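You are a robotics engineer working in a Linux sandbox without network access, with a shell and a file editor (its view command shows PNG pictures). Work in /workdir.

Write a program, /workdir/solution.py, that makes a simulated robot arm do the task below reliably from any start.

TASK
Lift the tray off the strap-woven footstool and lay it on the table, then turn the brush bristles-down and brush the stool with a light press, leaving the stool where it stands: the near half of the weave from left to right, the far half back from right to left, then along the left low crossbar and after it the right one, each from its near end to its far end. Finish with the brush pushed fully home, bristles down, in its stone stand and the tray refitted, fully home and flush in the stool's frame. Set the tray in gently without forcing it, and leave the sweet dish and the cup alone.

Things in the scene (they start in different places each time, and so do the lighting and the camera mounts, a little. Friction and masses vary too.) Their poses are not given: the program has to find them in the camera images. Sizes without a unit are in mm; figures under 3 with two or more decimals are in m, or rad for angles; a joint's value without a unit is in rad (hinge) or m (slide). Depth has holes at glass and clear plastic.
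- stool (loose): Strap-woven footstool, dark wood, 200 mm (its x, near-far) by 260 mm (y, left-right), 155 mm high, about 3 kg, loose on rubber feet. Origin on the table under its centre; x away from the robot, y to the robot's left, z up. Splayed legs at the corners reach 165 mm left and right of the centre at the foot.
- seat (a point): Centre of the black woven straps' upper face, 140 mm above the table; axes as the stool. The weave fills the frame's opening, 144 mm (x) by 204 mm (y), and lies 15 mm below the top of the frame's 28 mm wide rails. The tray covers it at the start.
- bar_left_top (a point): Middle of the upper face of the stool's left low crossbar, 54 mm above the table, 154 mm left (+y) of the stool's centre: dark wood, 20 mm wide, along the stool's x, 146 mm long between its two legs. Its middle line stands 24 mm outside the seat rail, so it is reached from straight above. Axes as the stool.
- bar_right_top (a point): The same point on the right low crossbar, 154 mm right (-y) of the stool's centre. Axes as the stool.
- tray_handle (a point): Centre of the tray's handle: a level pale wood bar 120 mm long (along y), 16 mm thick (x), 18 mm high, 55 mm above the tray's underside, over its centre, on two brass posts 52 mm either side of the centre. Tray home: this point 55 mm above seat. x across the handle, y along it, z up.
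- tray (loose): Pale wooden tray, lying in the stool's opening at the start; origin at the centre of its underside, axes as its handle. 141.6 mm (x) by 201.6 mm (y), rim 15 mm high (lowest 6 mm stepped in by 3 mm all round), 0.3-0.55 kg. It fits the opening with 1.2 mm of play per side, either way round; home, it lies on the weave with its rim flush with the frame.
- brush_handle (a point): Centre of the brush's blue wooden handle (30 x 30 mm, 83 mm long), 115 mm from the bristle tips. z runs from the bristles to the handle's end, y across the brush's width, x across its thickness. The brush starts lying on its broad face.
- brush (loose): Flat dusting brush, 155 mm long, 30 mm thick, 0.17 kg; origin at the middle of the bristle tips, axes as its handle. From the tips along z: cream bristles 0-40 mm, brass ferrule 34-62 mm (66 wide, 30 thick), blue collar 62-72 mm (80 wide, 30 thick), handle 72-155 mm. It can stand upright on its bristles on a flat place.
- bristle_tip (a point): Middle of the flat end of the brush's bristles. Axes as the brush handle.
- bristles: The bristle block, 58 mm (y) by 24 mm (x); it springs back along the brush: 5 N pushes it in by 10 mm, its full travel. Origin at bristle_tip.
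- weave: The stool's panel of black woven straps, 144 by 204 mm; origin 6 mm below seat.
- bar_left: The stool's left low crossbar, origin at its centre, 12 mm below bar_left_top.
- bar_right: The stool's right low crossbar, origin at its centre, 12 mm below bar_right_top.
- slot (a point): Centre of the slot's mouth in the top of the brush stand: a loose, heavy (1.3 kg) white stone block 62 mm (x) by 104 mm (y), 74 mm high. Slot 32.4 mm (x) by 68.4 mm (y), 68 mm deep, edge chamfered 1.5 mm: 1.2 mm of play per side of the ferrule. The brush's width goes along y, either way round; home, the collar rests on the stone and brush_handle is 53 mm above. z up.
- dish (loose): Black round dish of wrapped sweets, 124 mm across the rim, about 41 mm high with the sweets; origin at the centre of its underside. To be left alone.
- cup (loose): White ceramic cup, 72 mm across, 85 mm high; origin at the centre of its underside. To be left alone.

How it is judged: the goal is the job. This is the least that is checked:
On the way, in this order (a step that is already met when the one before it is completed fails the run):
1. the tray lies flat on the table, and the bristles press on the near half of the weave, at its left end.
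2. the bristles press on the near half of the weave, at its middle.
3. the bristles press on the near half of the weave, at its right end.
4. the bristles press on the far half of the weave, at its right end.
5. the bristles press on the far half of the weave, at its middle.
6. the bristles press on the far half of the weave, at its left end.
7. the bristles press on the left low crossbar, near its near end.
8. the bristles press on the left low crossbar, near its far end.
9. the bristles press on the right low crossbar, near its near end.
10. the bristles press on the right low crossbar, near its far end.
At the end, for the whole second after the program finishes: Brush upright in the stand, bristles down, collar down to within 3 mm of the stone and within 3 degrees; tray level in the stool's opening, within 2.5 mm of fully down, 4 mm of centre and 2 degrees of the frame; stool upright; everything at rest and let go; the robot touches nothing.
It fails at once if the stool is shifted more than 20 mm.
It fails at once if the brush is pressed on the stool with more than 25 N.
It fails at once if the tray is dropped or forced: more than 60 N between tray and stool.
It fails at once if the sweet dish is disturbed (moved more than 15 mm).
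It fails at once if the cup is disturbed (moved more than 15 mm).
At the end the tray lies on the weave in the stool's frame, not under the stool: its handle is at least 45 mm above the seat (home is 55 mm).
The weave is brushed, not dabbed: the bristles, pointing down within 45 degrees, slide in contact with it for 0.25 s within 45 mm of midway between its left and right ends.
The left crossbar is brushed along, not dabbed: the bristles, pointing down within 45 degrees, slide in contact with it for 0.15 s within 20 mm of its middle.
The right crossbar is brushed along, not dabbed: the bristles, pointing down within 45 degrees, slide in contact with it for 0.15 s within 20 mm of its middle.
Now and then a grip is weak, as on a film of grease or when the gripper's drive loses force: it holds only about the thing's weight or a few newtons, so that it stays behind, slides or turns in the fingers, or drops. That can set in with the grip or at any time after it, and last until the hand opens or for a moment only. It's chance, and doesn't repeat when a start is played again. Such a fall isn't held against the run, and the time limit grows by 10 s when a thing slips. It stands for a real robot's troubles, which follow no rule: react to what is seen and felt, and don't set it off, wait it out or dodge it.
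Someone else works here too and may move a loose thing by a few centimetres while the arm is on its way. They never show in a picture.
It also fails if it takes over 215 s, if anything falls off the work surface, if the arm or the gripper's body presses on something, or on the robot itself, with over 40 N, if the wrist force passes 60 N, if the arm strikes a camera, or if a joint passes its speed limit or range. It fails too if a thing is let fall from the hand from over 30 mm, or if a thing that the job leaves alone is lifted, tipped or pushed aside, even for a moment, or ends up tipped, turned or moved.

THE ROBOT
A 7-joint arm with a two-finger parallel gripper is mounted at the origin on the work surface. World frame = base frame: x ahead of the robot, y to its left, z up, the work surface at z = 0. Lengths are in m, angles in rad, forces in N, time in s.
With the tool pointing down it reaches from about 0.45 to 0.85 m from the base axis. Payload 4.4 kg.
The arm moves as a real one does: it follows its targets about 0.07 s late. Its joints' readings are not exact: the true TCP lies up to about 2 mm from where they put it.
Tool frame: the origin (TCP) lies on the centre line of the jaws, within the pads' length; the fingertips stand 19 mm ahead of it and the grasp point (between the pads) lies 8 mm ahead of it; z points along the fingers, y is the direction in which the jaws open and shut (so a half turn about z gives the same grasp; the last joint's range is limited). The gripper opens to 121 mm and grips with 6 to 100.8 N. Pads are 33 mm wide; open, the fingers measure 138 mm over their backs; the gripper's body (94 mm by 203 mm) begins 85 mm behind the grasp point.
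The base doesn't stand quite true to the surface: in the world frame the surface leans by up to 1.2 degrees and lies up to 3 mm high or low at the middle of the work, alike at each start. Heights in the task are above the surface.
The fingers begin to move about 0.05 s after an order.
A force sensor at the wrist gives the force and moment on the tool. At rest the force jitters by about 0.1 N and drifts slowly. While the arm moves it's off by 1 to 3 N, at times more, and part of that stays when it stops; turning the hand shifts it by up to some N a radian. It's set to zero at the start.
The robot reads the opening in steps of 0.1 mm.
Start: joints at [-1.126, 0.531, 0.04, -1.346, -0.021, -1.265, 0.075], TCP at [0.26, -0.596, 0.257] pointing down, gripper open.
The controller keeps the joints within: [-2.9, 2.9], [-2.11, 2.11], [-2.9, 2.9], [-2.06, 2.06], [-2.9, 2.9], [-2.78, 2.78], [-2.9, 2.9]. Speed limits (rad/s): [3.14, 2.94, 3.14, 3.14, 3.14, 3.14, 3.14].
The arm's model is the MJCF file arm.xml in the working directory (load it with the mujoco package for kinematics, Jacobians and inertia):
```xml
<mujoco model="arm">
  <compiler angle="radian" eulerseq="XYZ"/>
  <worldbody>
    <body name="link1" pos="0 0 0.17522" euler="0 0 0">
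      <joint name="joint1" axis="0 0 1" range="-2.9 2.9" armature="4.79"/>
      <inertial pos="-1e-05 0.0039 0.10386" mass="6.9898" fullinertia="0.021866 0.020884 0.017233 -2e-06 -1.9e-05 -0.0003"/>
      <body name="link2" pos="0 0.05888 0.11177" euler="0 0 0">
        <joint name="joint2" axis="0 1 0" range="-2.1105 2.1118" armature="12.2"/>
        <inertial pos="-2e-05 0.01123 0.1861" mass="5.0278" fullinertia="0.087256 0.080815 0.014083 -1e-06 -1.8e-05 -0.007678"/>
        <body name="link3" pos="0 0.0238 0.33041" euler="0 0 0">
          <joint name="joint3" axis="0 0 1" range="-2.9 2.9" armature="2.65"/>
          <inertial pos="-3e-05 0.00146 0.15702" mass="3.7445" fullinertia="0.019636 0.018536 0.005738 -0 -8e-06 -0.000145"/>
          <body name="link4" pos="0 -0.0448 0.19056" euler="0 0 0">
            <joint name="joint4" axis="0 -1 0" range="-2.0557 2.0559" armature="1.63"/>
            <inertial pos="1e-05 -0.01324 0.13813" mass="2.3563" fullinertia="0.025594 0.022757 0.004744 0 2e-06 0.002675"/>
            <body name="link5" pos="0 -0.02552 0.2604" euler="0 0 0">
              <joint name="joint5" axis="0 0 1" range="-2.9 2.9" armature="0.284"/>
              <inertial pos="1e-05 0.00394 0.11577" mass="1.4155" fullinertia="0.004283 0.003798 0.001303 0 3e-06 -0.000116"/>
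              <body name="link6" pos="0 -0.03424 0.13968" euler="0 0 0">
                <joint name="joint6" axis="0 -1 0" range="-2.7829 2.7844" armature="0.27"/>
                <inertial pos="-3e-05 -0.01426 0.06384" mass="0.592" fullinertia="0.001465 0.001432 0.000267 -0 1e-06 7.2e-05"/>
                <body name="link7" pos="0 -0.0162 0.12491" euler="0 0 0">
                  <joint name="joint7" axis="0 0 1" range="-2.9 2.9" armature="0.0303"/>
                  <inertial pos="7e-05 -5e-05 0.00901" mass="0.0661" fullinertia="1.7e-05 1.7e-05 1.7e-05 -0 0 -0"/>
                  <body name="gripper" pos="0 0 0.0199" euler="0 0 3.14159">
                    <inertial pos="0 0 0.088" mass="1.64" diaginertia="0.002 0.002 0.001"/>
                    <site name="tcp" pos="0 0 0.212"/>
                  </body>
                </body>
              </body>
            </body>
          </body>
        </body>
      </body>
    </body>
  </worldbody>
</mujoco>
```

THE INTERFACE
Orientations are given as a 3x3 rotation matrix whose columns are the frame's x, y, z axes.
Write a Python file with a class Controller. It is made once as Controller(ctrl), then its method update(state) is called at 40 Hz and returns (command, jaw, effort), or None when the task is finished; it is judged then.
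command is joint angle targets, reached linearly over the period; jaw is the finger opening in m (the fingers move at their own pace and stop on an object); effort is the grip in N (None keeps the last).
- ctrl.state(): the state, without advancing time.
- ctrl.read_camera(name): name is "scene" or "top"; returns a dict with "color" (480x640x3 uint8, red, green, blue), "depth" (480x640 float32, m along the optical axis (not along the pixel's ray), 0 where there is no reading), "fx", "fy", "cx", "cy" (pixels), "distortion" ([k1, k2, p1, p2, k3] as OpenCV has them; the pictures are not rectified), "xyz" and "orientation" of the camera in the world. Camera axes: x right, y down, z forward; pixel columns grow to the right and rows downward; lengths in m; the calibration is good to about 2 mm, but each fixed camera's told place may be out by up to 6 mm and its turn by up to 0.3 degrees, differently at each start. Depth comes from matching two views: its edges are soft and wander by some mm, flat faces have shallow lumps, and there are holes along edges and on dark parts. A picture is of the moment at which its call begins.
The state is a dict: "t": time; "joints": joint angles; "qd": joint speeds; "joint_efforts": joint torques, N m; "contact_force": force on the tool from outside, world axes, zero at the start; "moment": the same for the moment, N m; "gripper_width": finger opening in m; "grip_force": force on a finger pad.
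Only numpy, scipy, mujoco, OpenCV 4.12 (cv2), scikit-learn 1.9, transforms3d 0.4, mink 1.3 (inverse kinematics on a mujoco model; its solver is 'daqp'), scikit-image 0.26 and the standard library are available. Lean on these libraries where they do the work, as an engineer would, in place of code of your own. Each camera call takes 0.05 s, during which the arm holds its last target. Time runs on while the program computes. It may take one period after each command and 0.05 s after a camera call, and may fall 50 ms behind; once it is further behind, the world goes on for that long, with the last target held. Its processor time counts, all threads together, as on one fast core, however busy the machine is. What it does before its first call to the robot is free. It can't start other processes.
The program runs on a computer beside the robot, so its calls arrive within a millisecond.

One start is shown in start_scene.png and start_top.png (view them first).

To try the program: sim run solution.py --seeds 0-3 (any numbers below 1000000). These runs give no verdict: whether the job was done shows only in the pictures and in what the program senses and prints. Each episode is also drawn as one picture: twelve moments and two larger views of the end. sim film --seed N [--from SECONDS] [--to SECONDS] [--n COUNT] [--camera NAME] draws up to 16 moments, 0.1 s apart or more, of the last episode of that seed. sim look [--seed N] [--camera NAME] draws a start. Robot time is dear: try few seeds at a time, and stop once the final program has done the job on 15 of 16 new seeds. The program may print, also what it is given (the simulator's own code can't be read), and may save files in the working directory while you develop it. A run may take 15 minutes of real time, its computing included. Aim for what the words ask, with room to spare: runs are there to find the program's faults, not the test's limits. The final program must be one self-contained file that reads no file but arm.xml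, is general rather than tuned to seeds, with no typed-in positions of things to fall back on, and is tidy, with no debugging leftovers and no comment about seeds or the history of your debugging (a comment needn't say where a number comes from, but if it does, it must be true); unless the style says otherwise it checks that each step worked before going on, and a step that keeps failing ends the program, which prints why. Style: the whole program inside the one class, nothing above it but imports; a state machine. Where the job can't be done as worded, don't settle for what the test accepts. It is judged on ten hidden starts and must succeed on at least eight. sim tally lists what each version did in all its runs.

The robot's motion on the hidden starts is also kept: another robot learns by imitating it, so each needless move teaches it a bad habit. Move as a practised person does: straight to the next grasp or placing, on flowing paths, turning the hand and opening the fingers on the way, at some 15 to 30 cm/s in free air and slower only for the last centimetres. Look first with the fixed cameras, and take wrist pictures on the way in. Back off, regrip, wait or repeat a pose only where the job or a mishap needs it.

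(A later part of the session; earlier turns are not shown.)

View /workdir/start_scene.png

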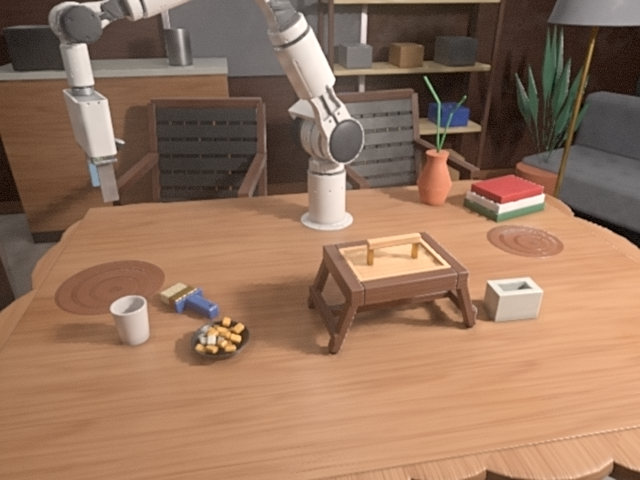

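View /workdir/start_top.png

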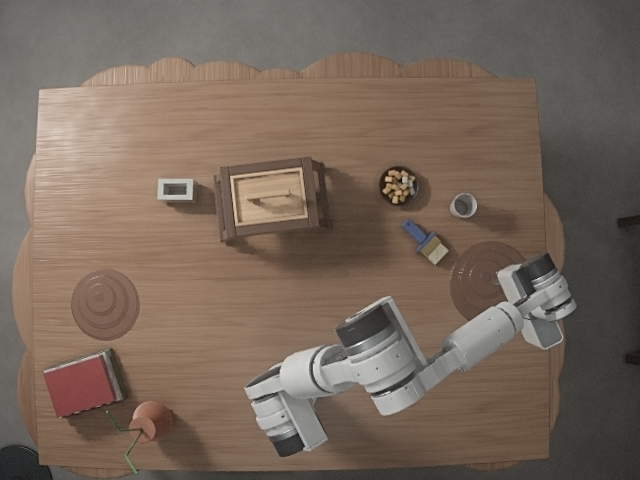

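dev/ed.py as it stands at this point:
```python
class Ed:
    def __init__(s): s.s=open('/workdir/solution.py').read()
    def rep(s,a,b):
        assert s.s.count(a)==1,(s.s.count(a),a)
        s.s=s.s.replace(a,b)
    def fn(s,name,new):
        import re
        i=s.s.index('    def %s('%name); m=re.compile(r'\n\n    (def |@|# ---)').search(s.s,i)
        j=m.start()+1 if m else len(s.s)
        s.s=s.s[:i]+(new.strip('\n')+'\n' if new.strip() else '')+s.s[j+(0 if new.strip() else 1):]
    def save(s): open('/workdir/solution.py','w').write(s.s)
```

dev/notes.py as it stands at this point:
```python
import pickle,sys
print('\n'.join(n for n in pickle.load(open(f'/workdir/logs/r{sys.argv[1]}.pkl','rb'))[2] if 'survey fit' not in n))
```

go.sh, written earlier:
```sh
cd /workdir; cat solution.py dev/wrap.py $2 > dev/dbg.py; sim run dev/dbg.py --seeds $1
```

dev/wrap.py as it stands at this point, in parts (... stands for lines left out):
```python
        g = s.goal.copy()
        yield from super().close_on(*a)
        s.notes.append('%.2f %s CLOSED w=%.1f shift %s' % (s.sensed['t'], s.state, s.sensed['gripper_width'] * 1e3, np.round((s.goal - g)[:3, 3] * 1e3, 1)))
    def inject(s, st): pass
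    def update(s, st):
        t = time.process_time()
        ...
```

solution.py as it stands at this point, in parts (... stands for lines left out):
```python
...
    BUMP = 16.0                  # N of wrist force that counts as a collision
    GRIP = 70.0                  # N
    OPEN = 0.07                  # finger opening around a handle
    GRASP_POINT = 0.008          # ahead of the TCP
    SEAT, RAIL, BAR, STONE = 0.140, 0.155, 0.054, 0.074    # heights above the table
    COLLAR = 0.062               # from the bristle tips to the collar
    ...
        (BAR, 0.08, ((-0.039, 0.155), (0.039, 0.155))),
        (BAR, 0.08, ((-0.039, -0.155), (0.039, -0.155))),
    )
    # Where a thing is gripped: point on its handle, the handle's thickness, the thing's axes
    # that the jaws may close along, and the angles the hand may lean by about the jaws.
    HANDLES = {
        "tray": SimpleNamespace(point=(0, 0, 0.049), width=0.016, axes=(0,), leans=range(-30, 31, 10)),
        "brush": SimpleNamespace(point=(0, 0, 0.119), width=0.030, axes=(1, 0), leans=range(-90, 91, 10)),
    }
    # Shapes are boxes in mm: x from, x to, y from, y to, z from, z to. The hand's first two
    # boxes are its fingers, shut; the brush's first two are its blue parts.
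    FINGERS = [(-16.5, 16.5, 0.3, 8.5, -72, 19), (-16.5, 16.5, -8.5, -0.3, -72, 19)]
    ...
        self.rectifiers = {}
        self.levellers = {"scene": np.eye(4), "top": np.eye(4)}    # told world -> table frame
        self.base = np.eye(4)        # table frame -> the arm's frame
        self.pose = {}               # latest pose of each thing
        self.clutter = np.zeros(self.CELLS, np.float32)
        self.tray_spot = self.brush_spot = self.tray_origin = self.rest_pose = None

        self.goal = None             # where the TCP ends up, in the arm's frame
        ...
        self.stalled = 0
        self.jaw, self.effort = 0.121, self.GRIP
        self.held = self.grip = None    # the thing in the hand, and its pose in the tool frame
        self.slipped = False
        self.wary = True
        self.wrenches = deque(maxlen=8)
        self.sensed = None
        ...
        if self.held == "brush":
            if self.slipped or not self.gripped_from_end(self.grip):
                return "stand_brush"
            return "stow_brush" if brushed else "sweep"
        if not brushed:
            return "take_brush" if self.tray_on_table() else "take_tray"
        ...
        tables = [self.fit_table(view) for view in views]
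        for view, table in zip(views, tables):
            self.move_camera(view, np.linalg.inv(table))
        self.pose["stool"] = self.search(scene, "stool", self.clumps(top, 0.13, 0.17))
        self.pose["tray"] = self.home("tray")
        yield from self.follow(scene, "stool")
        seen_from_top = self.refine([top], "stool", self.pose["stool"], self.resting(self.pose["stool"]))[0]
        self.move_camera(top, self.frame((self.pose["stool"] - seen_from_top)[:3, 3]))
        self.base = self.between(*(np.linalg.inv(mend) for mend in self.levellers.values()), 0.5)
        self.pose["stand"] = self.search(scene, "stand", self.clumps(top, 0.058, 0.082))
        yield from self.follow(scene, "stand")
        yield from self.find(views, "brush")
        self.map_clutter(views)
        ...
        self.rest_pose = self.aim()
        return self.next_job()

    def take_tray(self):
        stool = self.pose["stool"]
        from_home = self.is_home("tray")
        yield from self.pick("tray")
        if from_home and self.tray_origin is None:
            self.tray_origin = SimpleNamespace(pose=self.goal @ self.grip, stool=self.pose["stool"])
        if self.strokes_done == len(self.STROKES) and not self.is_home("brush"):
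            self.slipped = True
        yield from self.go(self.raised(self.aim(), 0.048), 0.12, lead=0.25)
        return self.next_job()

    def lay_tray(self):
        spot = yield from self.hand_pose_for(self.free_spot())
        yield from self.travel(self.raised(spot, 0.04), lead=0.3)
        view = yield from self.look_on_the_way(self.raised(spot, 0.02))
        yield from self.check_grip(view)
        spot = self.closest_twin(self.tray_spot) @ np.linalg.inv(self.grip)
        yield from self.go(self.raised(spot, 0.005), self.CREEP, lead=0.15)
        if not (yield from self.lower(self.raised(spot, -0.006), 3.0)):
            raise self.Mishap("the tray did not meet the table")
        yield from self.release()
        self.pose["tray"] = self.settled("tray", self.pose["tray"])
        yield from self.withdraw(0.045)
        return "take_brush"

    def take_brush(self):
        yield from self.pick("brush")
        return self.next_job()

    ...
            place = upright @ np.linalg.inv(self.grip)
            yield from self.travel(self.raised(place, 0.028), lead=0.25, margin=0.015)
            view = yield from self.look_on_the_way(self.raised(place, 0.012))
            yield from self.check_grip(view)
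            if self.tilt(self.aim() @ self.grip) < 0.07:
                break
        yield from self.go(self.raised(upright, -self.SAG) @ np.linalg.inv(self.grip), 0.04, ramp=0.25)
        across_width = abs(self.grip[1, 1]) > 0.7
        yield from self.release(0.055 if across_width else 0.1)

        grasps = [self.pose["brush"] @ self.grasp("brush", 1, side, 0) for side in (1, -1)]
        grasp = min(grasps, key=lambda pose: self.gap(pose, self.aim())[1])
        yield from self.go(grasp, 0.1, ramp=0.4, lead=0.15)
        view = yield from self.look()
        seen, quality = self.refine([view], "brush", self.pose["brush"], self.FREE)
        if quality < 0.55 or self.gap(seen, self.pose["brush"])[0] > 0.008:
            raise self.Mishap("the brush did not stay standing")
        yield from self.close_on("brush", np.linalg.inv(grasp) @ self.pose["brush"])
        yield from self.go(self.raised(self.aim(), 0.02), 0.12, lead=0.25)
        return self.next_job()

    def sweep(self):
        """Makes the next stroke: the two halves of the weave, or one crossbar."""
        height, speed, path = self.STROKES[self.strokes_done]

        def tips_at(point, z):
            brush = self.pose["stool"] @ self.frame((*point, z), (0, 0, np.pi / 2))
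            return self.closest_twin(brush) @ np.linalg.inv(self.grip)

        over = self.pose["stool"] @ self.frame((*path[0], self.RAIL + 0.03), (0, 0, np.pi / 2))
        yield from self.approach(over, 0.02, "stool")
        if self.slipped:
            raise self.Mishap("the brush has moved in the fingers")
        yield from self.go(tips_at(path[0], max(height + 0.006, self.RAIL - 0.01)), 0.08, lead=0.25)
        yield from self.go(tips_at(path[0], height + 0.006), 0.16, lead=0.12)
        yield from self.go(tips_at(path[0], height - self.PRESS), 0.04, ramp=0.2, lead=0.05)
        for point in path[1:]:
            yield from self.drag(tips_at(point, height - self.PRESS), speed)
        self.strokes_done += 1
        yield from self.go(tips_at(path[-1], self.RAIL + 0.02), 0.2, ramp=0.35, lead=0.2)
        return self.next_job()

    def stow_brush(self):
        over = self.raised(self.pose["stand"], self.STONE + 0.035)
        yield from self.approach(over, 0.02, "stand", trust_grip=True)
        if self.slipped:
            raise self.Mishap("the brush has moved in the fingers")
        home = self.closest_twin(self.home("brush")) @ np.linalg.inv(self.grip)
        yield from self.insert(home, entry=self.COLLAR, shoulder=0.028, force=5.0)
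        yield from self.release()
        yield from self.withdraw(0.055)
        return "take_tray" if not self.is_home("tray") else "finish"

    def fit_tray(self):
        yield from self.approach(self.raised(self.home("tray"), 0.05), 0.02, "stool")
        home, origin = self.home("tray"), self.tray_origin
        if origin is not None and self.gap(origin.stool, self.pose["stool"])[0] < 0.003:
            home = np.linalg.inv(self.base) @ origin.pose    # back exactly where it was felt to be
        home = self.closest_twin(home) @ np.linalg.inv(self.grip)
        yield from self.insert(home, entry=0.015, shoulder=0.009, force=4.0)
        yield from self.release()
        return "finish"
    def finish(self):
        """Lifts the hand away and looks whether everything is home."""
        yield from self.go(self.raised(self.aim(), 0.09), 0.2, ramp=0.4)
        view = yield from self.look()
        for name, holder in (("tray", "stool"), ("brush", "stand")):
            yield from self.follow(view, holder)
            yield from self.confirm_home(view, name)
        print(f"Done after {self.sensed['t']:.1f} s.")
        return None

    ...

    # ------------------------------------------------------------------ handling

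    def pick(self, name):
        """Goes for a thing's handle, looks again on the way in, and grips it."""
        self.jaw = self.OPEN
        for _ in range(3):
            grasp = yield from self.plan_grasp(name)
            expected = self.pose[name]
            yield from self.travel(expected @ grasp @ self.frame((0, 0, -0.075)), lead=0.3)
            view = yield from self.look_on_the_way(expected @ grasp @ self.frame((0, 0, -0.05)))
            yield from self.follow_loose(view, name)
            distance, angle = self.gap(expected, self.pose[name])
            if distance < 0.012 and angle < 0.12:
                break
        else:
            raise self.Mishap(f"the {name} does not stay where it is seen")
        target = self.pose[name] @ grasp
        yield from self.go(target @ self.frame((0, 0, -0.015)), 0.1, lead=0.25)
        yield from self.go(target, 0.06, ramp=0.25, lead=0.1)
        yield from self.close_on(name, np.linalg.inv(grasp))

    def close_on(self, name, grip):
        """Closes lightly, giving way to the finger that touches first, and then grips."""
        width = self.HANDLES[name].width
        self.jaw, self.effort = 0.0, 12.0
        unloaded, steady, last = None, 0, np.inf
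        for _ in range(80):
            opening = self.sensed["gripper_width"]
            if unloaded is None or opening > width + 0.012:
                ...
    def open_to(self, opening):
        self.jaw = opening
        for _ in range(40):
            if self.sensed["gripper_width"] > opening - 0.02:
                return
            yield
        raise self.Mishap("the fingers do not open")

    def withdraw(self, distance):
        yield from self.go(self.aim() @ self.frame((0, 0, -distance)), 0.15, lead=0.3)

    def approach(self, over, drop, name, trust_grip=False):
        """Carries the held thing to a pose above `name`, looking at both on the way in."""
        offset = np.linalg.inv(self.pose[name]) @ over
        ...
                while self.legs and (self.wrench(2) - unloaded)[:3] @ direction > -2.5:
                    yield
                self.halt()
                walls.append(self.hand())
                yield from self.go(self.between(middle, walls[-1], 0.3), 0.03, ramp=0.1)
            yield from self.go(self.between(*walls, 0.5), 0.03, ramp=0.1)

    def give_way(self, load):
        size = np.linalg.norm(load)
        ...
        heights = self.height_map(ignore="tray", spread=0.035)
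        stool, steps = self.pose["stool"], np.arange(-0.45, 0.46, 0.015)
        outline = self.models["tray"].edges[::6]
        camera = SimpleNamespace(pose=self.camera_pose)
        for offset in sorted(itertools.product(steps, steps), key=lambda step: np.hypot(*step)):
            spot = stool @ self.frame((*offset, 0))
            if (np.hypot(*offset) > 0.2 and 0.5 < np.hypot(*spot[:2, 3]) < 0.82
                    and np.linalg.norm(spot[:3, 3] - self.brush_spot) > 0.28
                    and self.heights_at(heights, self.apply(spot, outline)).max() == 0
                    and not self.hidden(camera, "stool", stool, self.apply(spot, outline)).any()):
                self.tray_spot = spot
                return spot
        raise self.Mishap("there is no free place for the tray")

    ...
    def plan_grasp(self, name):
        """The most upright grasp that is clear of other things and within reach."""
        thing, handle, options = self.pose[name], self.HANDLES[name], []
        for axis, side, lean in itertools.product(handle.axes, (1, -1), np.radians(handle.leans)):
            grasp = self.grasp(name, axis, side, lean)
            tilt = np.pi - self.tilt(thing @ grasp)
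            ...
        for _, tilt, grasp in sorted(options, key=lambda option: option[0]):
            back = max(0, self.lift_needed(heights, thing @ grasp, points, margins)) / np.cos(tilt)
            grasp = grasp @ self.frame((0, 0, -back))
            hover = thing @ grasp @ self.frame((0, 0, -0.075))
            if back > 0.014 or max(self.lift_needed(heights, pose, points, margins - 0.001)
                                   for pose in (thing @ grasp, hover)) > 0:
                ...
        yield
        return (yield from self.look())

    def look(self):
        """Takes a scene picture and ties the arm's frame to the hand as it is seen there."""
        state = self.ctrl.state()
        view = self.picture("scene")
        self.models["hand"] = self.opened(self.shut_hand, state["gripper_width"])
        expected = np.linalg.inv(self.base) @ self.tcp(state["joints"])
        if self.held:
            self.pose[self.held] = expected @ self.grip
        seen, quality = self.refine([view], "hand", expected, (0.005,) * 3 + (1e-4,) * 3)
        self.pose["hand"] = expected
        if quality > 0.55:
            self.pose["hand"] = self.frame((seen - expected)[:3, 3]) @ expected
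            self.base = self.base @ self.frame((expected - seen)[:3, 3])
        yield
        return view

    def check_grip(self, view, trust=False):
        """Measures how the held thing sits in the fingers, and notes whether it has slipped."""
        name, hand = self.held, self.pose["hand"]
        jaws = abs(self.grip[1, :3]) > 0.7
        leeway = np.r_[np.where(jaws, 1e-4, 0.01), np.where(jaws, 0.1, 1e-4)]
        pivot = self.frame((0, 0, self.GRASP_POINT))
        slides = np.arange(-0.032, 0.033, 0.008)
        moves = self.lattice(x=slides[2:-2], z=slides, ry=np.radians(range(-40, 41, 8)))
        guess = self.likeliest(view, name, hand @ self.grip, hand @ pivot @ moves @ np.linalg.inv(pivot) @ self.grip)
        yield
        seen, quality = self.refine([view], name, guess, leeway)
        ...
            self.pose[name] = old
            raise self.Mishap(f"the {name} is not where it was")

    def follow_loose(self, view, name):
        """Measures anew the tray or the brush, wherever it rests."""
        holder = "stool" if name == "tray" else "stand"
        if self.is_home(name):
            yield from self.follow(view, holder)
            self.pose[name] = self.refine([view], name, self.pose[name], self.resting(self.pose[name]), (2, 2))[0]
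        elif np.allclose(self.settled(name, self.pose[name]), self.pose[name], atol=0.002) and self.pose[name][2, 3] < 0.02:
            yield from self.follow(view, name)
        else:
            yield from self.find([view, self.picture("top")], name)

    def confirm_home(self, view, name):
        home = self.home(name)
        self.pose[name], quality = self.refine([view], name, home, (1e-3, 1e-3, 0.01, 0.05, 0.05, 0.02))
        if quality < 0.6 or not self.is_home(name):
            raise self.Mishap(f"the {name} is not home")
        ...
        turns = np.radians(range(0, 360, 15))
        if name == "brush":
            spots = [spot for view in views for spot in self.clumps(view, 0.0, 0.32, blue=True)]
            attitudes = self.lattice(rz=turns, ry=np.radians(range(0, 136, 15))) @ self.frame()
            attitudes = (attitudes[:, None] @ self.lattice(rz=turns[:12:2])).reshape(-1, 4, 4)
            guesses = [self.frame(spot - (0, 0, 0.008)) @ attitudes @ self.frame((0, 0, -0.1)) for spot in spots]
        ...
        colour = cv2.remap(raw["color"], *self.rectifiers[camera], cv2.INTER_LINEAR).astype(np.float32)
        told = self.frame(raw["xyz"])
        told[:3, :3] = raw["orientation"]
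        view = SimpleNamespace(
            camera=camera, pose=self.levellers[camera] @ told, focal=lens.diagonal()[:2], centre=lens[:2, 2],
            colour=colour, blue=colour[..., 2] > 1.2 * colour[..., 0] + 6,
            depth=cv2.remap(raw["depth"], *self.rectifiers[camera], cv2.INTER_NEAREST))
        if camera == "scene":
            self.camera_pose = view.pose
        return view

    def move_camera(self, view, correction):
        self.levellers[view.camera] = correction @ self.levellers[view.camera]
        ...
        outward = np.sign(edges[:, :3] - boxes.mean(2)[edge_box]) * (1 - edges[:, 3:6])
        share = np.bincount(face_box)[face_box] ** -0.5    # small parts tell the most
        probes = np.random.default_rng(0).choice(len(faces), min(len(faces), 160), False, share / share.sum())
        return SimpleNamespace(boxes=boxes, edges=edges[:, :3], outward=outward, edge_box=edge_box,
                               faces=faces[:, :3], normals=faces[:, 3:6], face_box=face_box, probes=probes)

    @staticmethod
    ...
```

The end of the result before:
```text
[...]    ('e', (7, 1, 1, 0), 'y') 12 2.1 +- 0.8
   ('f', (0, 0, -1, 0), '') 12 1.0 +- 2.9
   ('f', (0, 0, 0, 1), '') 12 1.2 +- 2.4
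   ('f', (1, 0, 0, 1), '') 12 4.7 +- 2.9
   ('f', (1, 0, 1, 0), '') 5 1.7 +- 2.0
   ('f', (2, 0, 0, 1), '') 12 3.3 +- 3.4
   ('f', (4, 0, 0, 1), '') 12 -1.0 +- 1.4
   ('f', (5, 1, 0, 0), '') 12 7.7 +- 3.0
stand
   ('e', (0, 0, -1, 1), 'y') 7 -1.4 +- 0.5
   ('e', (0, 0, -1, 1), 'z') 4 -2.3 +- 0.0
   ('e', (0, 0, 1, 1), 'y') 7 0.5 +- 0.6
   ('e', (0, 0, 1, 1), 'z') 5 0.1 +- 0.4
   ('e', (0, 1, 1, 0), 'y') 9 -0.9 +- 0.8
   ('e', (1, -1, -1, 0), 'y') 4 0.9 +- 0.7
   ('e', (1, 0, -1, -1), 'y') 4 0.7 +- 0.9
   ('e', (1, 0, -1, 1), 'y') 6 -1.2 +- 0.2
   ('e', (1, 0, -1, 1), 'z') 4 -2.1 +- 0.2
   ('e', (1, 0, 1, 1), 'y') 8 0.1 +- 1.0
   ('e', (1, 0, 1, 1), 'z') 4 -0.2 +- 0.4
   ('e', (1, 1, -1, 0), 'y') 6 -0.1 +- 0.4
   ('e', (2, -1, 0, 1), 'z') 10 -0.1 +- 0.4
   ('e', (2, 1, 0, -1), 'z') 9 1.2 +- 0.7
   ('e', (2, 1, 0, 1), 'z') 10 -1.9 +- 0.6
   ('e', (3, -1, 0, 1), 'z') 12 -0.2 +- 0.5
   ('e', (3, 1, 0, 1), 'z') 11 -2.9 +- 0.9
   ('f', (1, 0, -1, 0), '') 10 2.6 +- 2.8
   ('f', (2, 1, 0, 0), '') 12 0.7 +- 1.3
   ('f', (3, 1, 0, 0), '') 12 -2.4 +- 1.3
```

```bash
cd /workdir/dev; python - <<'E'
from ed import Ed
e=Ed()
e.rep('''    # Where a thing is gripped: point on its handle, the handle's thickness, the thing's axes
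    # that the jaws may close along, and the angles the hand may lean by about the jaws.
    HANDLES = {
        "tray": SimpleNamespace(point=(0, 0, 0.049), width=0.016, axes=(0,), leans=range(-30, 31, 10)),
        "brush": SimpleNamespace(point=(0, 0, 0.119), width=0.030, axes=(1, 0), leans=range(-90, 91, 10)),
    }
''','''    # How a thing is gripped: a point on its handle, the handle's thickness, the thing's axes
    # that the jaws may close along, the degrees the hand may lean by about the jaws, and the
    # turn in the fingers that can be told from noise.
    HANDLES = {
        "tray": SimpleNamespace(point=(0, 0, 0.049), width=0.016, axes=(0,), lean=30, play=0.025),
        "brush": SimpleNamespace(point=(0, 0, 0.119), width=0.030, axes=(1, 0), lean=90, play=0.07),
    }
    HOLDERS = {"tray": "stool", "brush": "stand"}
''')
e.rep("np.radians(handle.leans)):","leans):")
e.rep('''        for axis, side, lean in itertools.product(handle.axes''','''        leans = np.radians(range(-handle.lean, handle.lean + 1, 10))
        for axis, side, lean in itertools.product(handle.axes''')
e.rep("hover = thing @ grasp @ self.frame((0, 0, -0.075))","hover = self.raised(thing @ grasp, self.HOVER)")
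e.rep('''    GRASP_POINT = 0.008 ''','''    HOVER = 0.075                # above a grasp, where the way in begins
    GRASP_POINT = 0.008 ''')
e.rep('''        self.pose = {}   ''','''        self.felt_base = None        # the same, as confirmed by touch at the stool
        self.pose = {}   ''')
e.rep("self.tray_spot = self.brush_spot = self.tray_origin = self.rest_pose = None","self.brush_spot = self.rest_pose = self.scene_camera = None")
e.rep('''        self.slipped = False
        self.wary''','''        self.grip_weight = 0.0       # how much measuring the grip rests on
        self.slipped = False
        self.wary''')
e.fn('take_tray','''
    def take_tray(self):
        yield from self.pick("tray")
        yield from self.go(self.raised(self.aim(), 0.048), 0.12, lead=0.25)
        return self.next_job()
''')
e.fn('lay_tray','''
    def lay_tray(self):
        spot = self.free_spot()
        hover = yield from self.hand_pose_for(self.raised(spot, 0.045))
        yield from self.travel(hover, lead=0.3)
        view = yield from self.look_on_the_way(self.raised(hover, -0.028))
        yield from self.check_grip(view)
        if not (yield from self.lower(self.placing(spot), ((0.004, 0.04), (-0.008, 0.015)), 3.0)):
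            raise self.Mishap("the tray did not meet the table")
        yield from self.release()
        self.pose["tray"] = self.settled("tray", self.pose["tray"])
        yield from self.withdraw(0.045)
        if not self.tray_on_table():
            raise self.Mishap("the tray does not lie flat on the table")
        return self.next_job()
''')
e.fn('sweep','''
    def sweep(self):
        """Makes the next stroke: both halves of the weave, or one crossbar."""
        height, speed, path = self.STROKES[self.strokes_done]
        pressed = height - self.PRESS - 0.001 * self.mishaps["sweep"]

        def brush_at(point, z):
            return self.pose["stool"] @ self.frame((*point, z), (0, 0, np.pi / 2))

        yield from self.approach(brush_at(path[0], self.RAIL + 0.035), "stool")
        unloaded = self.wrench(6)
        if height < self.SEAT:
            self.start(self.placing(brush_at(path[0], self.RAIL)), 0.08, ramp=0.2)
            yield from self.go(self.placing(brush_at(path[0], height + 0.01)), 0.16, lead=0.25)
        yield from self.go(self.placing(brush_at(path[0], pressed)), 0.06, ramp=0.25, lead=0.05)
        for point in path[1:]:
            yield from self.drag(self.placing(brush_at(point, pressed)), speed, unloaded)
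        self.strokes_done += 1
        yield from self.go(self.placing(brush_at(path[-1], self.RAIL + 0.025)), 0.2, ramp=0.35, lead=0.25)
        return self.next_job()
''')
e.fn('stow_brush','''
    def stow_brush(self):
        yield from self.approach(self.raised(self.pose["stand"], self.STONE + 0.04), "stand")
        stages = ((0.064, 0.05), (0.032, 0.05), (0.025, 0.015), (0.004, 0.04), (-0.006, 0.015))
        yield from self.insert(stages, shoulder=0.028, force=5.0)
        yield from self.release()
        yield from self.withdraw(0.055)
        return self.next_job()
''')
e.fn('fit_tray','''
    def fit_tray(self):
        yield from self.approach(self.raised(self.home("tray"), 0.055), "stool")
        yield from self.insert(((0.018, 0.04), (-0.006, 0.015)), shoulder=0.009, force=4.0)
        yield from self.release()
        return self.next_job()
''')
e.rep('''        for name, holder in (("tray", "stool"), ("brush", "stand")):
            yield from self.follow(view, holder)
            yield from self.confirm_home(view, name)
''','''        for name in self.HOLDERS:
            yield from self.confirm_home(view, name)
''')
e.fn('pick','''
    def pick(self, name):
        """Goes for a thing's handle, looks again on the way in, and grips it."""
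        self.jaw = self.OPEN
        for _ in range(3):
            grasp = yield from self.plan_grasp(name)
            expected = self.pose[name]
            yield from self.travel(self.raised(expected @ grasp, self.HOVER), lead=0.3)
            view = yield from self.look_on_the_way(self.raised(expected @ grasp, self.HOVER - 0.028))
            yield from self.follow_loose(view, name)
            distance, angle = self.gap(expected, self.pose[name])
            if distance < 0.008 and angle < 0.1:
                break
        else:
            raise self.Mishap(f"the {name} does not stay where it is seen")
        self.jaw = self.HANDLES[name].width + 0.02
        descent = self.start(self.pose[name] @ grasp, 0.08, ramp=0.35)
        if name == "brush" and not self.strokes_done:
            yield from self.follow(view, "tray")
        if name == "tray" and self.is_home("brush"):
            yield from self.confirm_home(view, "brush")
        while len(descent) > 3:
            yield
        yield from self.close_on(name)
''')
e.fn('close_on','''
    def close_on(self, name):
        """Closes gently, centring the hand on the handle if one finger touches first, and grips."""
        width, off_centre = self.HANDLES[name].width, 0.0
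        self.jaw, self.effort = min(self.jaw, width + 0.016), 10.0
        moments = deque(maxlen=5)
        while self.jaw > width - 0.002:
            self.jaw -= 0.04 * self.PERIOD
            yield
            moments.append(self.wrench(1)[3:] @ self.goal[:3, 0])
            room = (self.sensed["gripper_width"] - width) / 2
            if not off_centre and 0.0005 < room < 0.008 and abs(moments[-1] - moments[0]) > 0.15:
                off_centre = -np.sign(moments[-1] - moments[0]) * (room + 0.0003)
                self.jaw = self.sensed["gripper_width"]
                yield from self.go(self.aim() @ self.frame((0, off_centre, 0)), 0.05, ramp=0.1)
        self.jaw, self.effort = 0.0, self.GRIP
        for _ in range(12):
            yield
            if self.sensed["grip_force"] > self.GRIP / 2 and self.sensed["gripper_width"] < width + 0.001:
                break
        if abs(self.sensed["gripper_width"] - width) > 0.004:
            raise self.Mishap(f"the fingers did not close on the {name}'s handle")

        # What the pictures had wrong along the jaws is an error of range, if they face the camera.
        jaws, sight = self.aim()[:3, 1], self.sight_line(self.aim())
        if abs(jaws @ sight) > 0.7:
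            self.base = self.base @ self.frame(sight * off_centre / (jaws @ sight))
            if name == "tray" and self.is_home(name):
                self.felt_base = self.base
        grip = np.linalg.inv(self.aim()) @ self.pose[name]
        self.grip = self.frame((0, -self.apply(grip, self.HANDLES[name].point)[1], 0)) @ grip
        self.held, self.grip_weight, self.slipped = name, 0.1, False
''')
e.rep('''self.close_on("brush", np.linalg.inv(grasp) @ self.pose["brush"])''','''self.close_on("brush")''')
e.rep('''        view = yield from self.look()
        seen, quality = self.refine([view], "brush", self.pose["brush"], self.FREE)
        if quality < 0.55 or self.gap(seen, self.pose["brush"])[0] > 0.008:
''','''        view = yield from self.look()
        seen, quality = self.refine([view], "brush", self.pose["brush"], self.resting(self.pose["brush"]))
        if quality < 0.55 or self.gap(seen, self.pose["brush"])[0] > 0.008:
''')
e.rep("yield from self.go(grasp, 0.1, ramp=0.4, lead=0.15)","yield from self.go(grasp, 0.1, ramp=0.4, lead=0.1)")
e.rep('''        yield from self.release(0.055 if across_width else 0.1)
''','''        yield from self.release(0.05 if across_width else 0.1)
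        self.pose["brush"] = self.settled("brush", self.pose["brush"])
''')
e.rep('''            if self.sensed["gripper_width"] > opening - 0.02:''','''            if self.sensed["gripper_width"] > 0.75 * opening - 0.002:''')
e.fn('withdraw','''
    def withdraw(self, distance):
        yield from self.go(self.raised(self.aim(), distance), 0.15, lead=0.3)
''')
e.fn('approach','''
    def approach(self, over, name):
        """Carries the held thing to a pose above `name`, looking at both on the way in."""
        offset = np.linalg.inv(self.pose[name]) @ over
        for _ in range(3):
            expected = self.pose[name]
            hover = yield from self.hand_pose_for(expected @ offset)
            yield from self.travel(hover, lead=0.28)
            view = yield from self.look_on_the_way(self.raised(hover, -0.026))
            yield from self.check_grip(view)
            if self.slipped and self.held == "brush":
                raise self.Mishap("the brush needs a fresh grip")
            yield from self.follow(view, name)
            distance, angle = self.gap(expected, self.pose[name])
            if distance < 0.005 and angle < 0.06:
                return
        raise self.Mishap(f"the {name} does not stay where it is seen")
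''')
e.fn('drag','''
    def drag(self, target, speed, unloaded):
        """Slides the bristles to a pose. Their drag, a moment on the wrist, shows that they touch."""
        axis = np.cross((0, 0, 1), (target - self.aim())[:3, 3])
        leg, elapsed = self.start(target, speed), 0.0
        while len(leg) * self.PERIOD > 0.1:
            elapsed += self.PERIOD
            drag = (self.wrench(8) - unloaded)[3:] @ axis / np.linalg.norm(axis)
            if elapsed > 0.55 and len(leg) * self.PERIOD > 0.3 and drag < 0.05:
                raise self.Mishap("the bristles do not press on the stool")
            yield
''')
e.fn('insert','''
    def insert(self, stages, shoulder, force):
        """Lowers the held thing home. Its close-fitting part meets the opening `shoulder` above."""
        home = self.placing(self.home(self.held))
        for _ in range(3):
            landed = yield from self.lower(home, stages, force)
            short = self.hand()[2, 3] - home[2, 3]
            if landed and short < 0.004:
                return
            if not landed or short > shoulder + 0.003:
                break
            yield from self.go(self.raised(self.hand(), 0.002), 0.02, ramp=0.1)
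            yield from self.centre_by_touch()
            home = self.raised(self.aim(), home[2, 3] - self.aim()[2, 3])
        raise self.Mishap(f"the {self.held} does not go home")
''')
e.fn('lower','''
    def lower(self, place, stages, force):
        """Descends onto a place in stages of (height, speed), giving way sideways.

        Tells whether it was stopped by an upward push of `force`.
        """
        unloaded = self.wrench(8)
        self.start(self.raised(place, self.aim()[2, 3] - place[2, 3]), 0.04, ramp=0.15)
        for height, speed in stages:
            drop = self.aim()[2, 3] - place[2, 3] - height
            if drop <= 0:
                continue
            leg = self.start(self.raised(self.aim(), -drop), speed, ramp=0.15)
            while len(leg) > 6:
                load = (self.wrench(2) - unloaded)[:3]
                if load[2] > force:
                    self.halt()
                    return True
                self.give_way(load * (1, 1, 0))
                yield
        return False
''')
e.rep('''                walls.append(self.hand())
''','''                walls.append((np.linalg.inv(middle) @ self.hand())[axis, 3])
''')
e.rep('''                yield from self.go(self.between(middle, walls[-1], 0.3), 0.03, ramp=0.1)
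            yield from self.go(self.between(*walls, 0.5), 0.03, ramp=0.1)
''','''                back = walls[0] - 0.004 if side > 0 else np.mean(walls)
                yield from self.go(middle @ self.frame(back * np.eye(3)[axis]), 0.03, ramp=0.1)
''')
e.fn('closest_twin','''
    def placing(self, pose):
        """The hand pose that puts the held thing at a pose, the way round it is now heading."""
        if (self.aim() @ self.grip)[:3, 1] @ pose[:3, 1] < 0:
            pose = pose @ self.frame(rotvec=(0, 0, np.pi))
        return pose @ np.linalg.inv(self.grip)
''')
e.rep('''        camera = SimpleNamespace(pose=self.camera_pose)
''','')
e.rep('''self.hidden(camera, "stool"''','''self.hidden(self.scene_camera, "stool"''')
e.rep('''                self.tray_spot = spot
''','')
e.rep('''        view = SimpleNamespace(
            camera''','''        return SimpleNamespace(
            camera''')
e.rep('''        if camera == "scene":
            self.camera_pose = view.pose
        return view
''','')
e.rep('''        self.pose["stool"] = self.search(scene''','''        self.scene_camera = scene
        self.pose["stool"] = self.search(scene''')
e.rep('''yield from self.follow(scene, "stool")''','''yield from self.follow(scene, "stool", noise=0)''')
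e.rep('''yield from self.follow(scene, "stand")''','''yield from self.follow(scene, "stand", noise=0)''')
e.fn('look','''
    def look(self):
        """Takes a scene picture and ties the arm's frame to the hand as it is seen there."""
        state = self.ctrl.state()
        view = self.picture("scene")
        self.models["hand"] = self.opened(self.shut_hand, state["gripper_width"])
        tcp, stool = self.tcp(state["joints"]), self.base @ self.pose["stool"]
        felt = (self.felt_base is not None and np.linalg.norm((tcp - stool)[:2, 3]) < 0.19
                and abs(tcp[:3, 1] @ stool[:3, 0]) > 0.9)
        if felt:
            self.base = self.felt_base
        expected = self.pose["hand"] = np.linalg.inv(self.base) @ tcp
        if self.held:
            self.pose[self.held] = expected @ self.grip
        seen, quality = self.refine([view], "hand", expected, (0.005, 1e-5 if felt else 0.005, 0.005) + (1e-5,) * 3)
        if quality > 0.55:
            self.pose["hand"] = self.frame((seen - expected)[:3, 3]) @ expected
            self.base = self.base @ self.frame((expected - seen)[:3, 3])
        yield
        return view

    def sight_line(self, pose):
        line = (pose - self.scene_camera.pose)[:3, 3]
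        return line / np.linalg.norm(line)
''')
e.fn('check_grip','''
    def check_grip(self, view):
        """Measures how the held thing sits in the fingers, and notes whether it has slipped."""
        name, hand = self.held, self.pose["hand"]
        believed, jaws = hand @ self.grip, abs(self.grip[1, :3]) > 0.7
        sliding = np.r_[np.where(jaws, 1e-5, 0.01), (1e-5,) * 3]
        turning = sliding + np.r_[0, 0, 0, 0.1 * jaws]
        seen, quality = self.refine([view], name, believed, turning)
        yield
        if quality < 0.7:
            pivot, slides = hand @ self.frame((0, 0, self.GRASP_POINT)), np.arange(-0.032, 0.033, 0.008)
            moves = self.lattice(x=slides, z=slides, ry=np.radians(range(-132, 133, 6)))
            guesses = pivot @ moves @ np.linalg.inv(pivot) @ believed
            fits = [self.refine([view], name, guess, turning, (6, 4, 3, 2, 2))
                    for guess in guesses[np.argsort(-self.score([view], name, guesses))[:3]]]
            seen, quality = max([(seen, quality + 0.03)] + fits, key=lambda fit: fit[1])
        if quality < 0.5:
            raise self.Mishap(f"the {name} is not seen in the hand")
        distance, angle = self.gap(seen, believed)
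        if distance > 0.007 or angle > self.HANDLES[name].play:
            print(f"{self.sensed['t']:.1f} s, {self.state}: the {name} has moved in the fingers")
            self.grip, self.grip_weight, self.slipped = np.linalg.inv(hand) @ seen, 0.1, True
        else:
            weight = 1.0 if abs(hand[:3, 1] @ self.sight_line(hand)) > 0.6 else 0.2
            self.grip_weight += weight
            seen = self.refine([view], name, believed, sliding)[0]
            self.grip = np.linalg.inv(hand) @ self.between(believed, seen, weight / self.grip_weight)
        self.pose[name] = hand @ self.grip
        yield
''')
e.fn('follow','''
    def follow(self, view, name, noise=0.003):
        """Measures anew a thing that rests on the table and may have been pushed along it."""
        before = dict(self.pose)
        old = before[name]
        moving = [name] + [rider for rider, holder in self.HOLDERS.items() if holder == name and self.is_home(rider)]
        steps = np.arange(-0.06, 0.061, 0.01)
        moves = self.lattice(x=steps, y=steps, rz=np.radians((-16, -8, 0, 8, 16)))
        centre = self.frame(self.apply(old, self.models[name].boxes.mean((0, 2))))
        guesses = np.concatenate([old[None], centre @ moves @ np.linalg.inv(centre) @ old])
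        scores = self.score([view], name, guesses)
        pose = guesses[scores.argmax()] if scores.max() > scores[0] + 0.06 else old
        for reaches in ((7, 6, 5, 4), (4, 3, 2, 2)):
            yield
            pose, quality = self.refine([view], name, pose, self.resting(pose), reaches)
            self.pose.update({thing: pose @ np.linalg.inv(old) @ before[thing] for thing in moving})
        distance, angle = self.gap(old, pose)
        if quality < 0.55 or distance < noise and angle < 0.015:
            self.pose = before
        if quality < 0.55:
            raise self.Mishap(f"the {name} is not where it was")
''')
e.fn('follow_loose','''
    def follow_loose(self, view, name):
        """Measures anew the tray or the brush, wherever it rests."""
        if self.is_home(name):
            yield from self.follow(view, self.HOLDERS[name])
        elif np.allclose(self.settled(name, self.pose[name]), self.pose[name], atol=0.002) and self.pose[name][2, 3] < 0.02:
            yield from self.follow(view, name)
        else:
            yield from self.find([view, self.picture("top")], name)
''')
e.rep('''        home = self.home(name)
        self.pose[name], quality = self.refine([view], name, home, ''','''        yield from self.follow(view, self.HOLDERS[name])
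        self.pose[name], quality = self.refine([view], name, self.home(name), ''')
e.fn('likeliest','')
e.rep("self.lattice(rz=turns, ry=np.radians(range(0, 136, 15))) @ self.frame()","self.lattice(rz=turns, ry=np.radians(range(0, 136, 15)))")
e.save()
E
python - <<'E'
s=open('/workdir/dev/wrap.py').read()
s=s.replace("    def inject","""    def check_grip(s,v):
        yield from super().check_grip(v)
        s.notes.append('      grip %s tilt %.1f'%(np.round(s.grip[:3,3]*1e3,1),np.degrees(s.tilt(s.grip))))
    def centre_by_touch(s):
        g=s.aim(); yield from super().centre_by_touch()
        s.notes.append('%.2f %s PROBED %s'%(s.sensed['t'],s.state,np.round((s.aim()-g)[:3,3]*1e3,1)))
    def inject""")
open('/workdir/dev/wrap.py','w').write(s)
E
cat > probe.py <<'E'
_B2=Controller
class Controller(_B2):
    def insert(s,stages,shoulder,force):
        home=s.placing(s.home(s.held))
        r=yield from s.lower(home,((shoulder+.012,.04),(shoulder+.002,.015)),force)
        yield from s.pause(.3)
        yield from s.centre_by_touch()
        yield from super().insert(stages,shoulder,force)
E
bash go.sh 1-2 dev/probe.py; python notes.py 1; python notes.py 2
```

```text
seed 1: ran (86.61 s, 0.46 s of it while the program computed)
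  peaks (forces smoothed over 0.04 s; joint_speed as a share of its limit): {'wrist_N': 12.23, 'joint_speed': 0.48}
  printed:
    /workdir/logs/r1.pkl
    8.0 s, lay_tray: the tray has moved in the fingers
    71.7 s, fit_tray: the tray does not go home
    Done after 85.3 s.
seed 2: ran (74.88 s, 0.7 s of it while the program computed)
  peaks (forces smoothed over 0.04 s; joint_speed as a share of its limit): {'wrist_N': 12.27, 'joint_speed': 0.51}; upsets: ['brush was moved 19 mm at 11.4 s']
  printed:
    /workdir/logs/r1.pkl
    Done after 73.5 s.
seed 1 drawn, picture: /workdir/pics/film_16_1.png
seed 2 drawn, picture: /workdir/pics/film_16_2.png
2 run
0.00 ===== survey
0.50 ===== take_tray
3.70 take_tray fit hand d=[-3.9  3.2  1.1] a=0.0 q=0.85
3.80 take_tray fit stool d=[-0.2 -0.  -0. ] a=0.1 q=0.81
3.83 take_tray fit stool d=[ 0.1  0.1 -0. ] a=0.1 q=0.84
5.55 take_tray CLOSED w=15.7 shift [-2.9 -0.7  0. ]
6.05 ===== lay_tray
7.90 lay_tray fit hand d=[-2.2  1.7 -0.2] a=0.0 q=0.74
7.97 lay_tray fit tray d=[-0.1  0.5 -1.1] a=0.5 q=0.70
8.00 lay_tray fit tray d=[-0.2  0.8 -1.2] a=0.6 q=0.70
8.00 lay_tray fit tray d=[-0.7  3.3 -1.7] a=1.6 q=0.73
8.00 lay_tray fit tray d=[-0.9  4.1 -2.1] a=3.1 q=0.71
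      grip [ 2.8 -0.  60.5] tilt 178.4
8.86 lay_tray LOWER True off floor [ 0.4 -0.1  0.7]
9.56 ===== take_brush
12.56 take_brush fit hand d=[-2.2 -2.3 -0.8] a=0.0 q=0.79
12.66 take_brush fit brush d=[-0.9 -0.  -0. ] a=0.2 q=0.78
12.68 take_brush fit brush d=[-0.2  0.4 -0. ] a=0.2 q=0.81
12.71 take_brush fit tray d=[1.2 3.5 0. ] a=0.5 q=0.71
12.73 take_brush fit tray d=[ 0.4  0.2 -0. ] a=0.1 q=0.74
14.08 take_brush CLOSED w=29.8 shift [0. 0. 0.]
14.08 ===== stand_brush
15.88 stand_brush fit hand d=[ 2.3  1.6 -6. ] a=0.0 q=0.74
15.96 stand_brush fit brush d=[-2.6 -2.4  0. ] a=1.1 q=0.84
15.98 stand_brush fit brush d=[-3.6 -3.3 -0.2] a=0.0 q=0.82
      grip [-93.4  -0.   92.6] tilt 130.0
17.66 stand_brush fit hand d=[-1.6 -0.1  4.2] a=0.0 q=0.84
17.73 stand_brush fit brush d=[-3.2 -0.2  0. ] a=4.0 q=0.86
18.23 stand_brush CLOSED w=29.8 shift [0. 0. 0.]
18.48 ===== sweep
21.18 sweep fit hand d=[-0.4  1.6 -0.5] a=0.0 q=0.81
21.26 sweep fit brush d=[ 0.3 -1.4  1.9] a=0.9 q=0.80
21.28 sweep fit brush d=[ 0.1 -0.4  1.9] a=0.0 q=0.81
      grip [  0.9  -0.  129.5] tilt 180.0
21.33 sweep fit stool d=[-0.7 -0.5 -0. ] a=0.4 q=0.82
21.36 sweep fit stool d=[ 0.3  0.1 -0. ] a=0.1 q=0.84
27.33 sweep fit hand d=[-0.2  1.1 -1. ] a=0.0 q=0.81
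27.41 sweep fit brush d=[ 0.2 -0.7  0.5] a=1.4 q=0.77
27.43 sweep fit brush d=[-0.2  0.7  0.7] a=0.0 q=0.76
      grip [  1.2  -0.  129.2] tilt 180.0
27.48 sweep fit stool d=[-0.7 -0.3 -0. ] a=0.3 q=0.82
27.51 sweep fit stool d=[ 0.4  0.1 -0. ] a=0.0 q=0.85
32.43 sweep fit hand d=[-0.2  0.8  0.6] a=0.0 q=0.72
32.51 sweep fit brush d=[-0.1  0.3 -1.9] a=1.0 q=0.68
32.53 sweep fit brush d=[-0.1  0.2 -1.9] a=1.0 q=0.69
32.53 sweep fit brush d=[-0.1  0.2  6. ] a=1.1 q=0.71
32.53 sweep fit brush d=[-0.7  3.   3.7] a=3.9 q=0.61
32.53 sweep fit brush d=[ 0.1 -0.6 -1.8] a=0.0 q=0.65
      grip [  1.   -0.  129.8] tilt 180.0
32.66 sweep fit stool d=[-1.1 -0.3 -0. ] a=0.3 q=0.79
32.68 sweep fit stool d=[ 0.4  0.1 -0. ] a=0.0 q=0.81
35.86 ===== stow_brush
38.16 stow_brush fit hand d=[-2.6  1.2 -1.4] a=0.0 q=0.80
38.23 stow_brush fit brush d=[ 2.6 -0.1 -0.1] a=1.1 q=0.90
38.26 stow_brush fit brush d=[ 0.8 -0.  -0.5] a=0.0 q=0.87
      grip [  1.1  -0.  129.8] tilt 180.0
38.31 stow_brush fit stand d=[-0.8  0.4 -0. ] a=0.6 q=0.78
38.33 stow_brush fit stand d=[ 0.4 -0.1 -0. ] a=0.6 q=0.85
39.93 stow_brush LOWER False off floor [ 0.   0.  31.8]
44.86 stow_brush PROBED [ 0.3 -0.4 -0. ]
46.06 stow_brush LOWER True off floor [ 0.1 -0.3  1.8]
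46.71 ===== take_tray
48.48 take_tray fit hand d=[0.4 0.  0.4] a=0.0 q=0.83
48.58 take_tray fit tray d=[-0.5  0.3  0. ] a=0.2 q=0.68
48.61 take_tray fit tray d=[ 0.1 -0.   0. ] a=0.2 q=0.74
48.63 take_tray fit stand d=[0.8 0.5 0. ] a=0.1 q=0.85
48.66 take_tray fit stand d=[0.6 0.1 0. ] a=0.5 q=0.91
48.66 take_tray fit brush d=[ 0.3 -0.  -1.4] a=0.8 q=0.72
50.28 take_tray CLOSED w=15.7 shift [-1.5 -0.3  0. ]
50.78 ===== fit_tray
52.61 fit_tray fit hand d=[-0.2  0.8 -0.4] a=0.0 q=0.82
52.68 fit_tray fit tray d=[ 0.2 -1.  -0.2] a=0.1 q=0.74
52.71 fit_tray fit tray d=[ 0.2 -1.  -0.2] a=0.0 q=0.74
      grip [ 1.   0.  57.2] tilt 180.0
52.76 fit_tray fit stool d=[-2.1 -0.7 -0. ] a=0.4 q=0.78
52.78 fit_tray fit stool d=[-0.1  0.  -0. ] a=0.1 q=0.80
53.71 fit_tray LOWER False off floor [-0.   0.  12.7]
57.91 fit_tray PROBED [ 0.  -0.7 -0. ]
58.21 fit_tray LOWER True off floor [0.5 0.1 9.4]
62.48 fit_tray PROBED [-0.5 -0.8 -0. ]
62.81 fit_tray LOWER True off floor [ 0.4 -0.1  9.1]
67.03 fit_tray PROBED [-0.5  0.1 -0. ]
67.36 fit_tray LOWER True off floor [0.4 0.1 8.9]
71.66 fit_tray PROBED [-0.4 -0.1 -0. ]
71.66 ===== recover
72.36 recover fit hand d=[-0.3  1.2 -0.5] a=0.0 q=0.81
72.43 recover fit tray d=[ 0.2 -0.7  0.2] a=0.1 q=0.73
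72.46 recover fit tray d=[ 0.1 -0.6  0.1] a=0.0 q=0.74
      grip [ 1.3  0.  57.1] tilt 180.0
72.48 ===== fit_tray
73.06 fit_tray fit hand d=[-0.2  1.  -0.3] a=0.0 q=0.78
73.13 fit_tray fit tray d=[ 0.  -0.2 -0.2] a=0.0 q=0.74
73.16 fit_tray fit tray d=[ 0.  -0.2 -0.2] a=0.0 q=0.74
      grip [ 1.3  0.  57.2] tilt 180.0
73.21 fit_tray fit stool d=[-1.8 -0.6 -0. ] a=0.4 q=0.78
73.23 fit_tray fit stool d=[-0.2  0.  -0. ] a=0.2 q=0.80
74.18 fit_tray LOWER False off floor [ 0.   0.  12.7]
78.41 fit_tray PROBED [ 0.1 -0.8 -0. ]
78.68 fit_tray LOWER True off floor [ 0.5 -0.   9.7]
82.96 fit_tray PROBED [-0.6 -0.8 -0. ]
83.88 fit_tray LOWER True off floor [0.1 0.1 0.3]
84.21 ===== finish
85.08 finish fit hand d=[-0.2  0.8 -0.3] a=0.0 q=0.84
85.18 finish fit stool d=[-0.3 -0.1 -0. ] a=0.1 q=0.80
85.21 finish fit stool d=[ 0.3  0.2 -0. ] a=0.1 q=0.85
85.21 finish fit tray d=[-0.2 -0.7  0.8] a=1.2 q=0.81
85.26 finish fit stand d=[ 1.2  0.9 -0. ] a=1.0 q=0.84
85.28 finish fit stand d=[ 0.3 -0.  -0. ] a=0.1 q=0.92
85.28 finish fit brush d=[ 0.3  0.  -0.6] a=1.7 q=0.77
Traceback (most recent call last):
  File "/workdir/dev/notes.py", line 2, in <module>
    print('\n'.join(n for n in pickle.load(open(f'/workdir/logs/r{sys.argv[1]}.pkl','rb'))[2] if 'survey fit' not in n))
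                                           ~~~~^^^^^^^^^^^^^^^^^^^^^^^^^^^^^^^^^^^^^^^^^^
FileNotFoundError: [Errno 2] No such file or directory: '/workdir/logs/r2.pkl'
```

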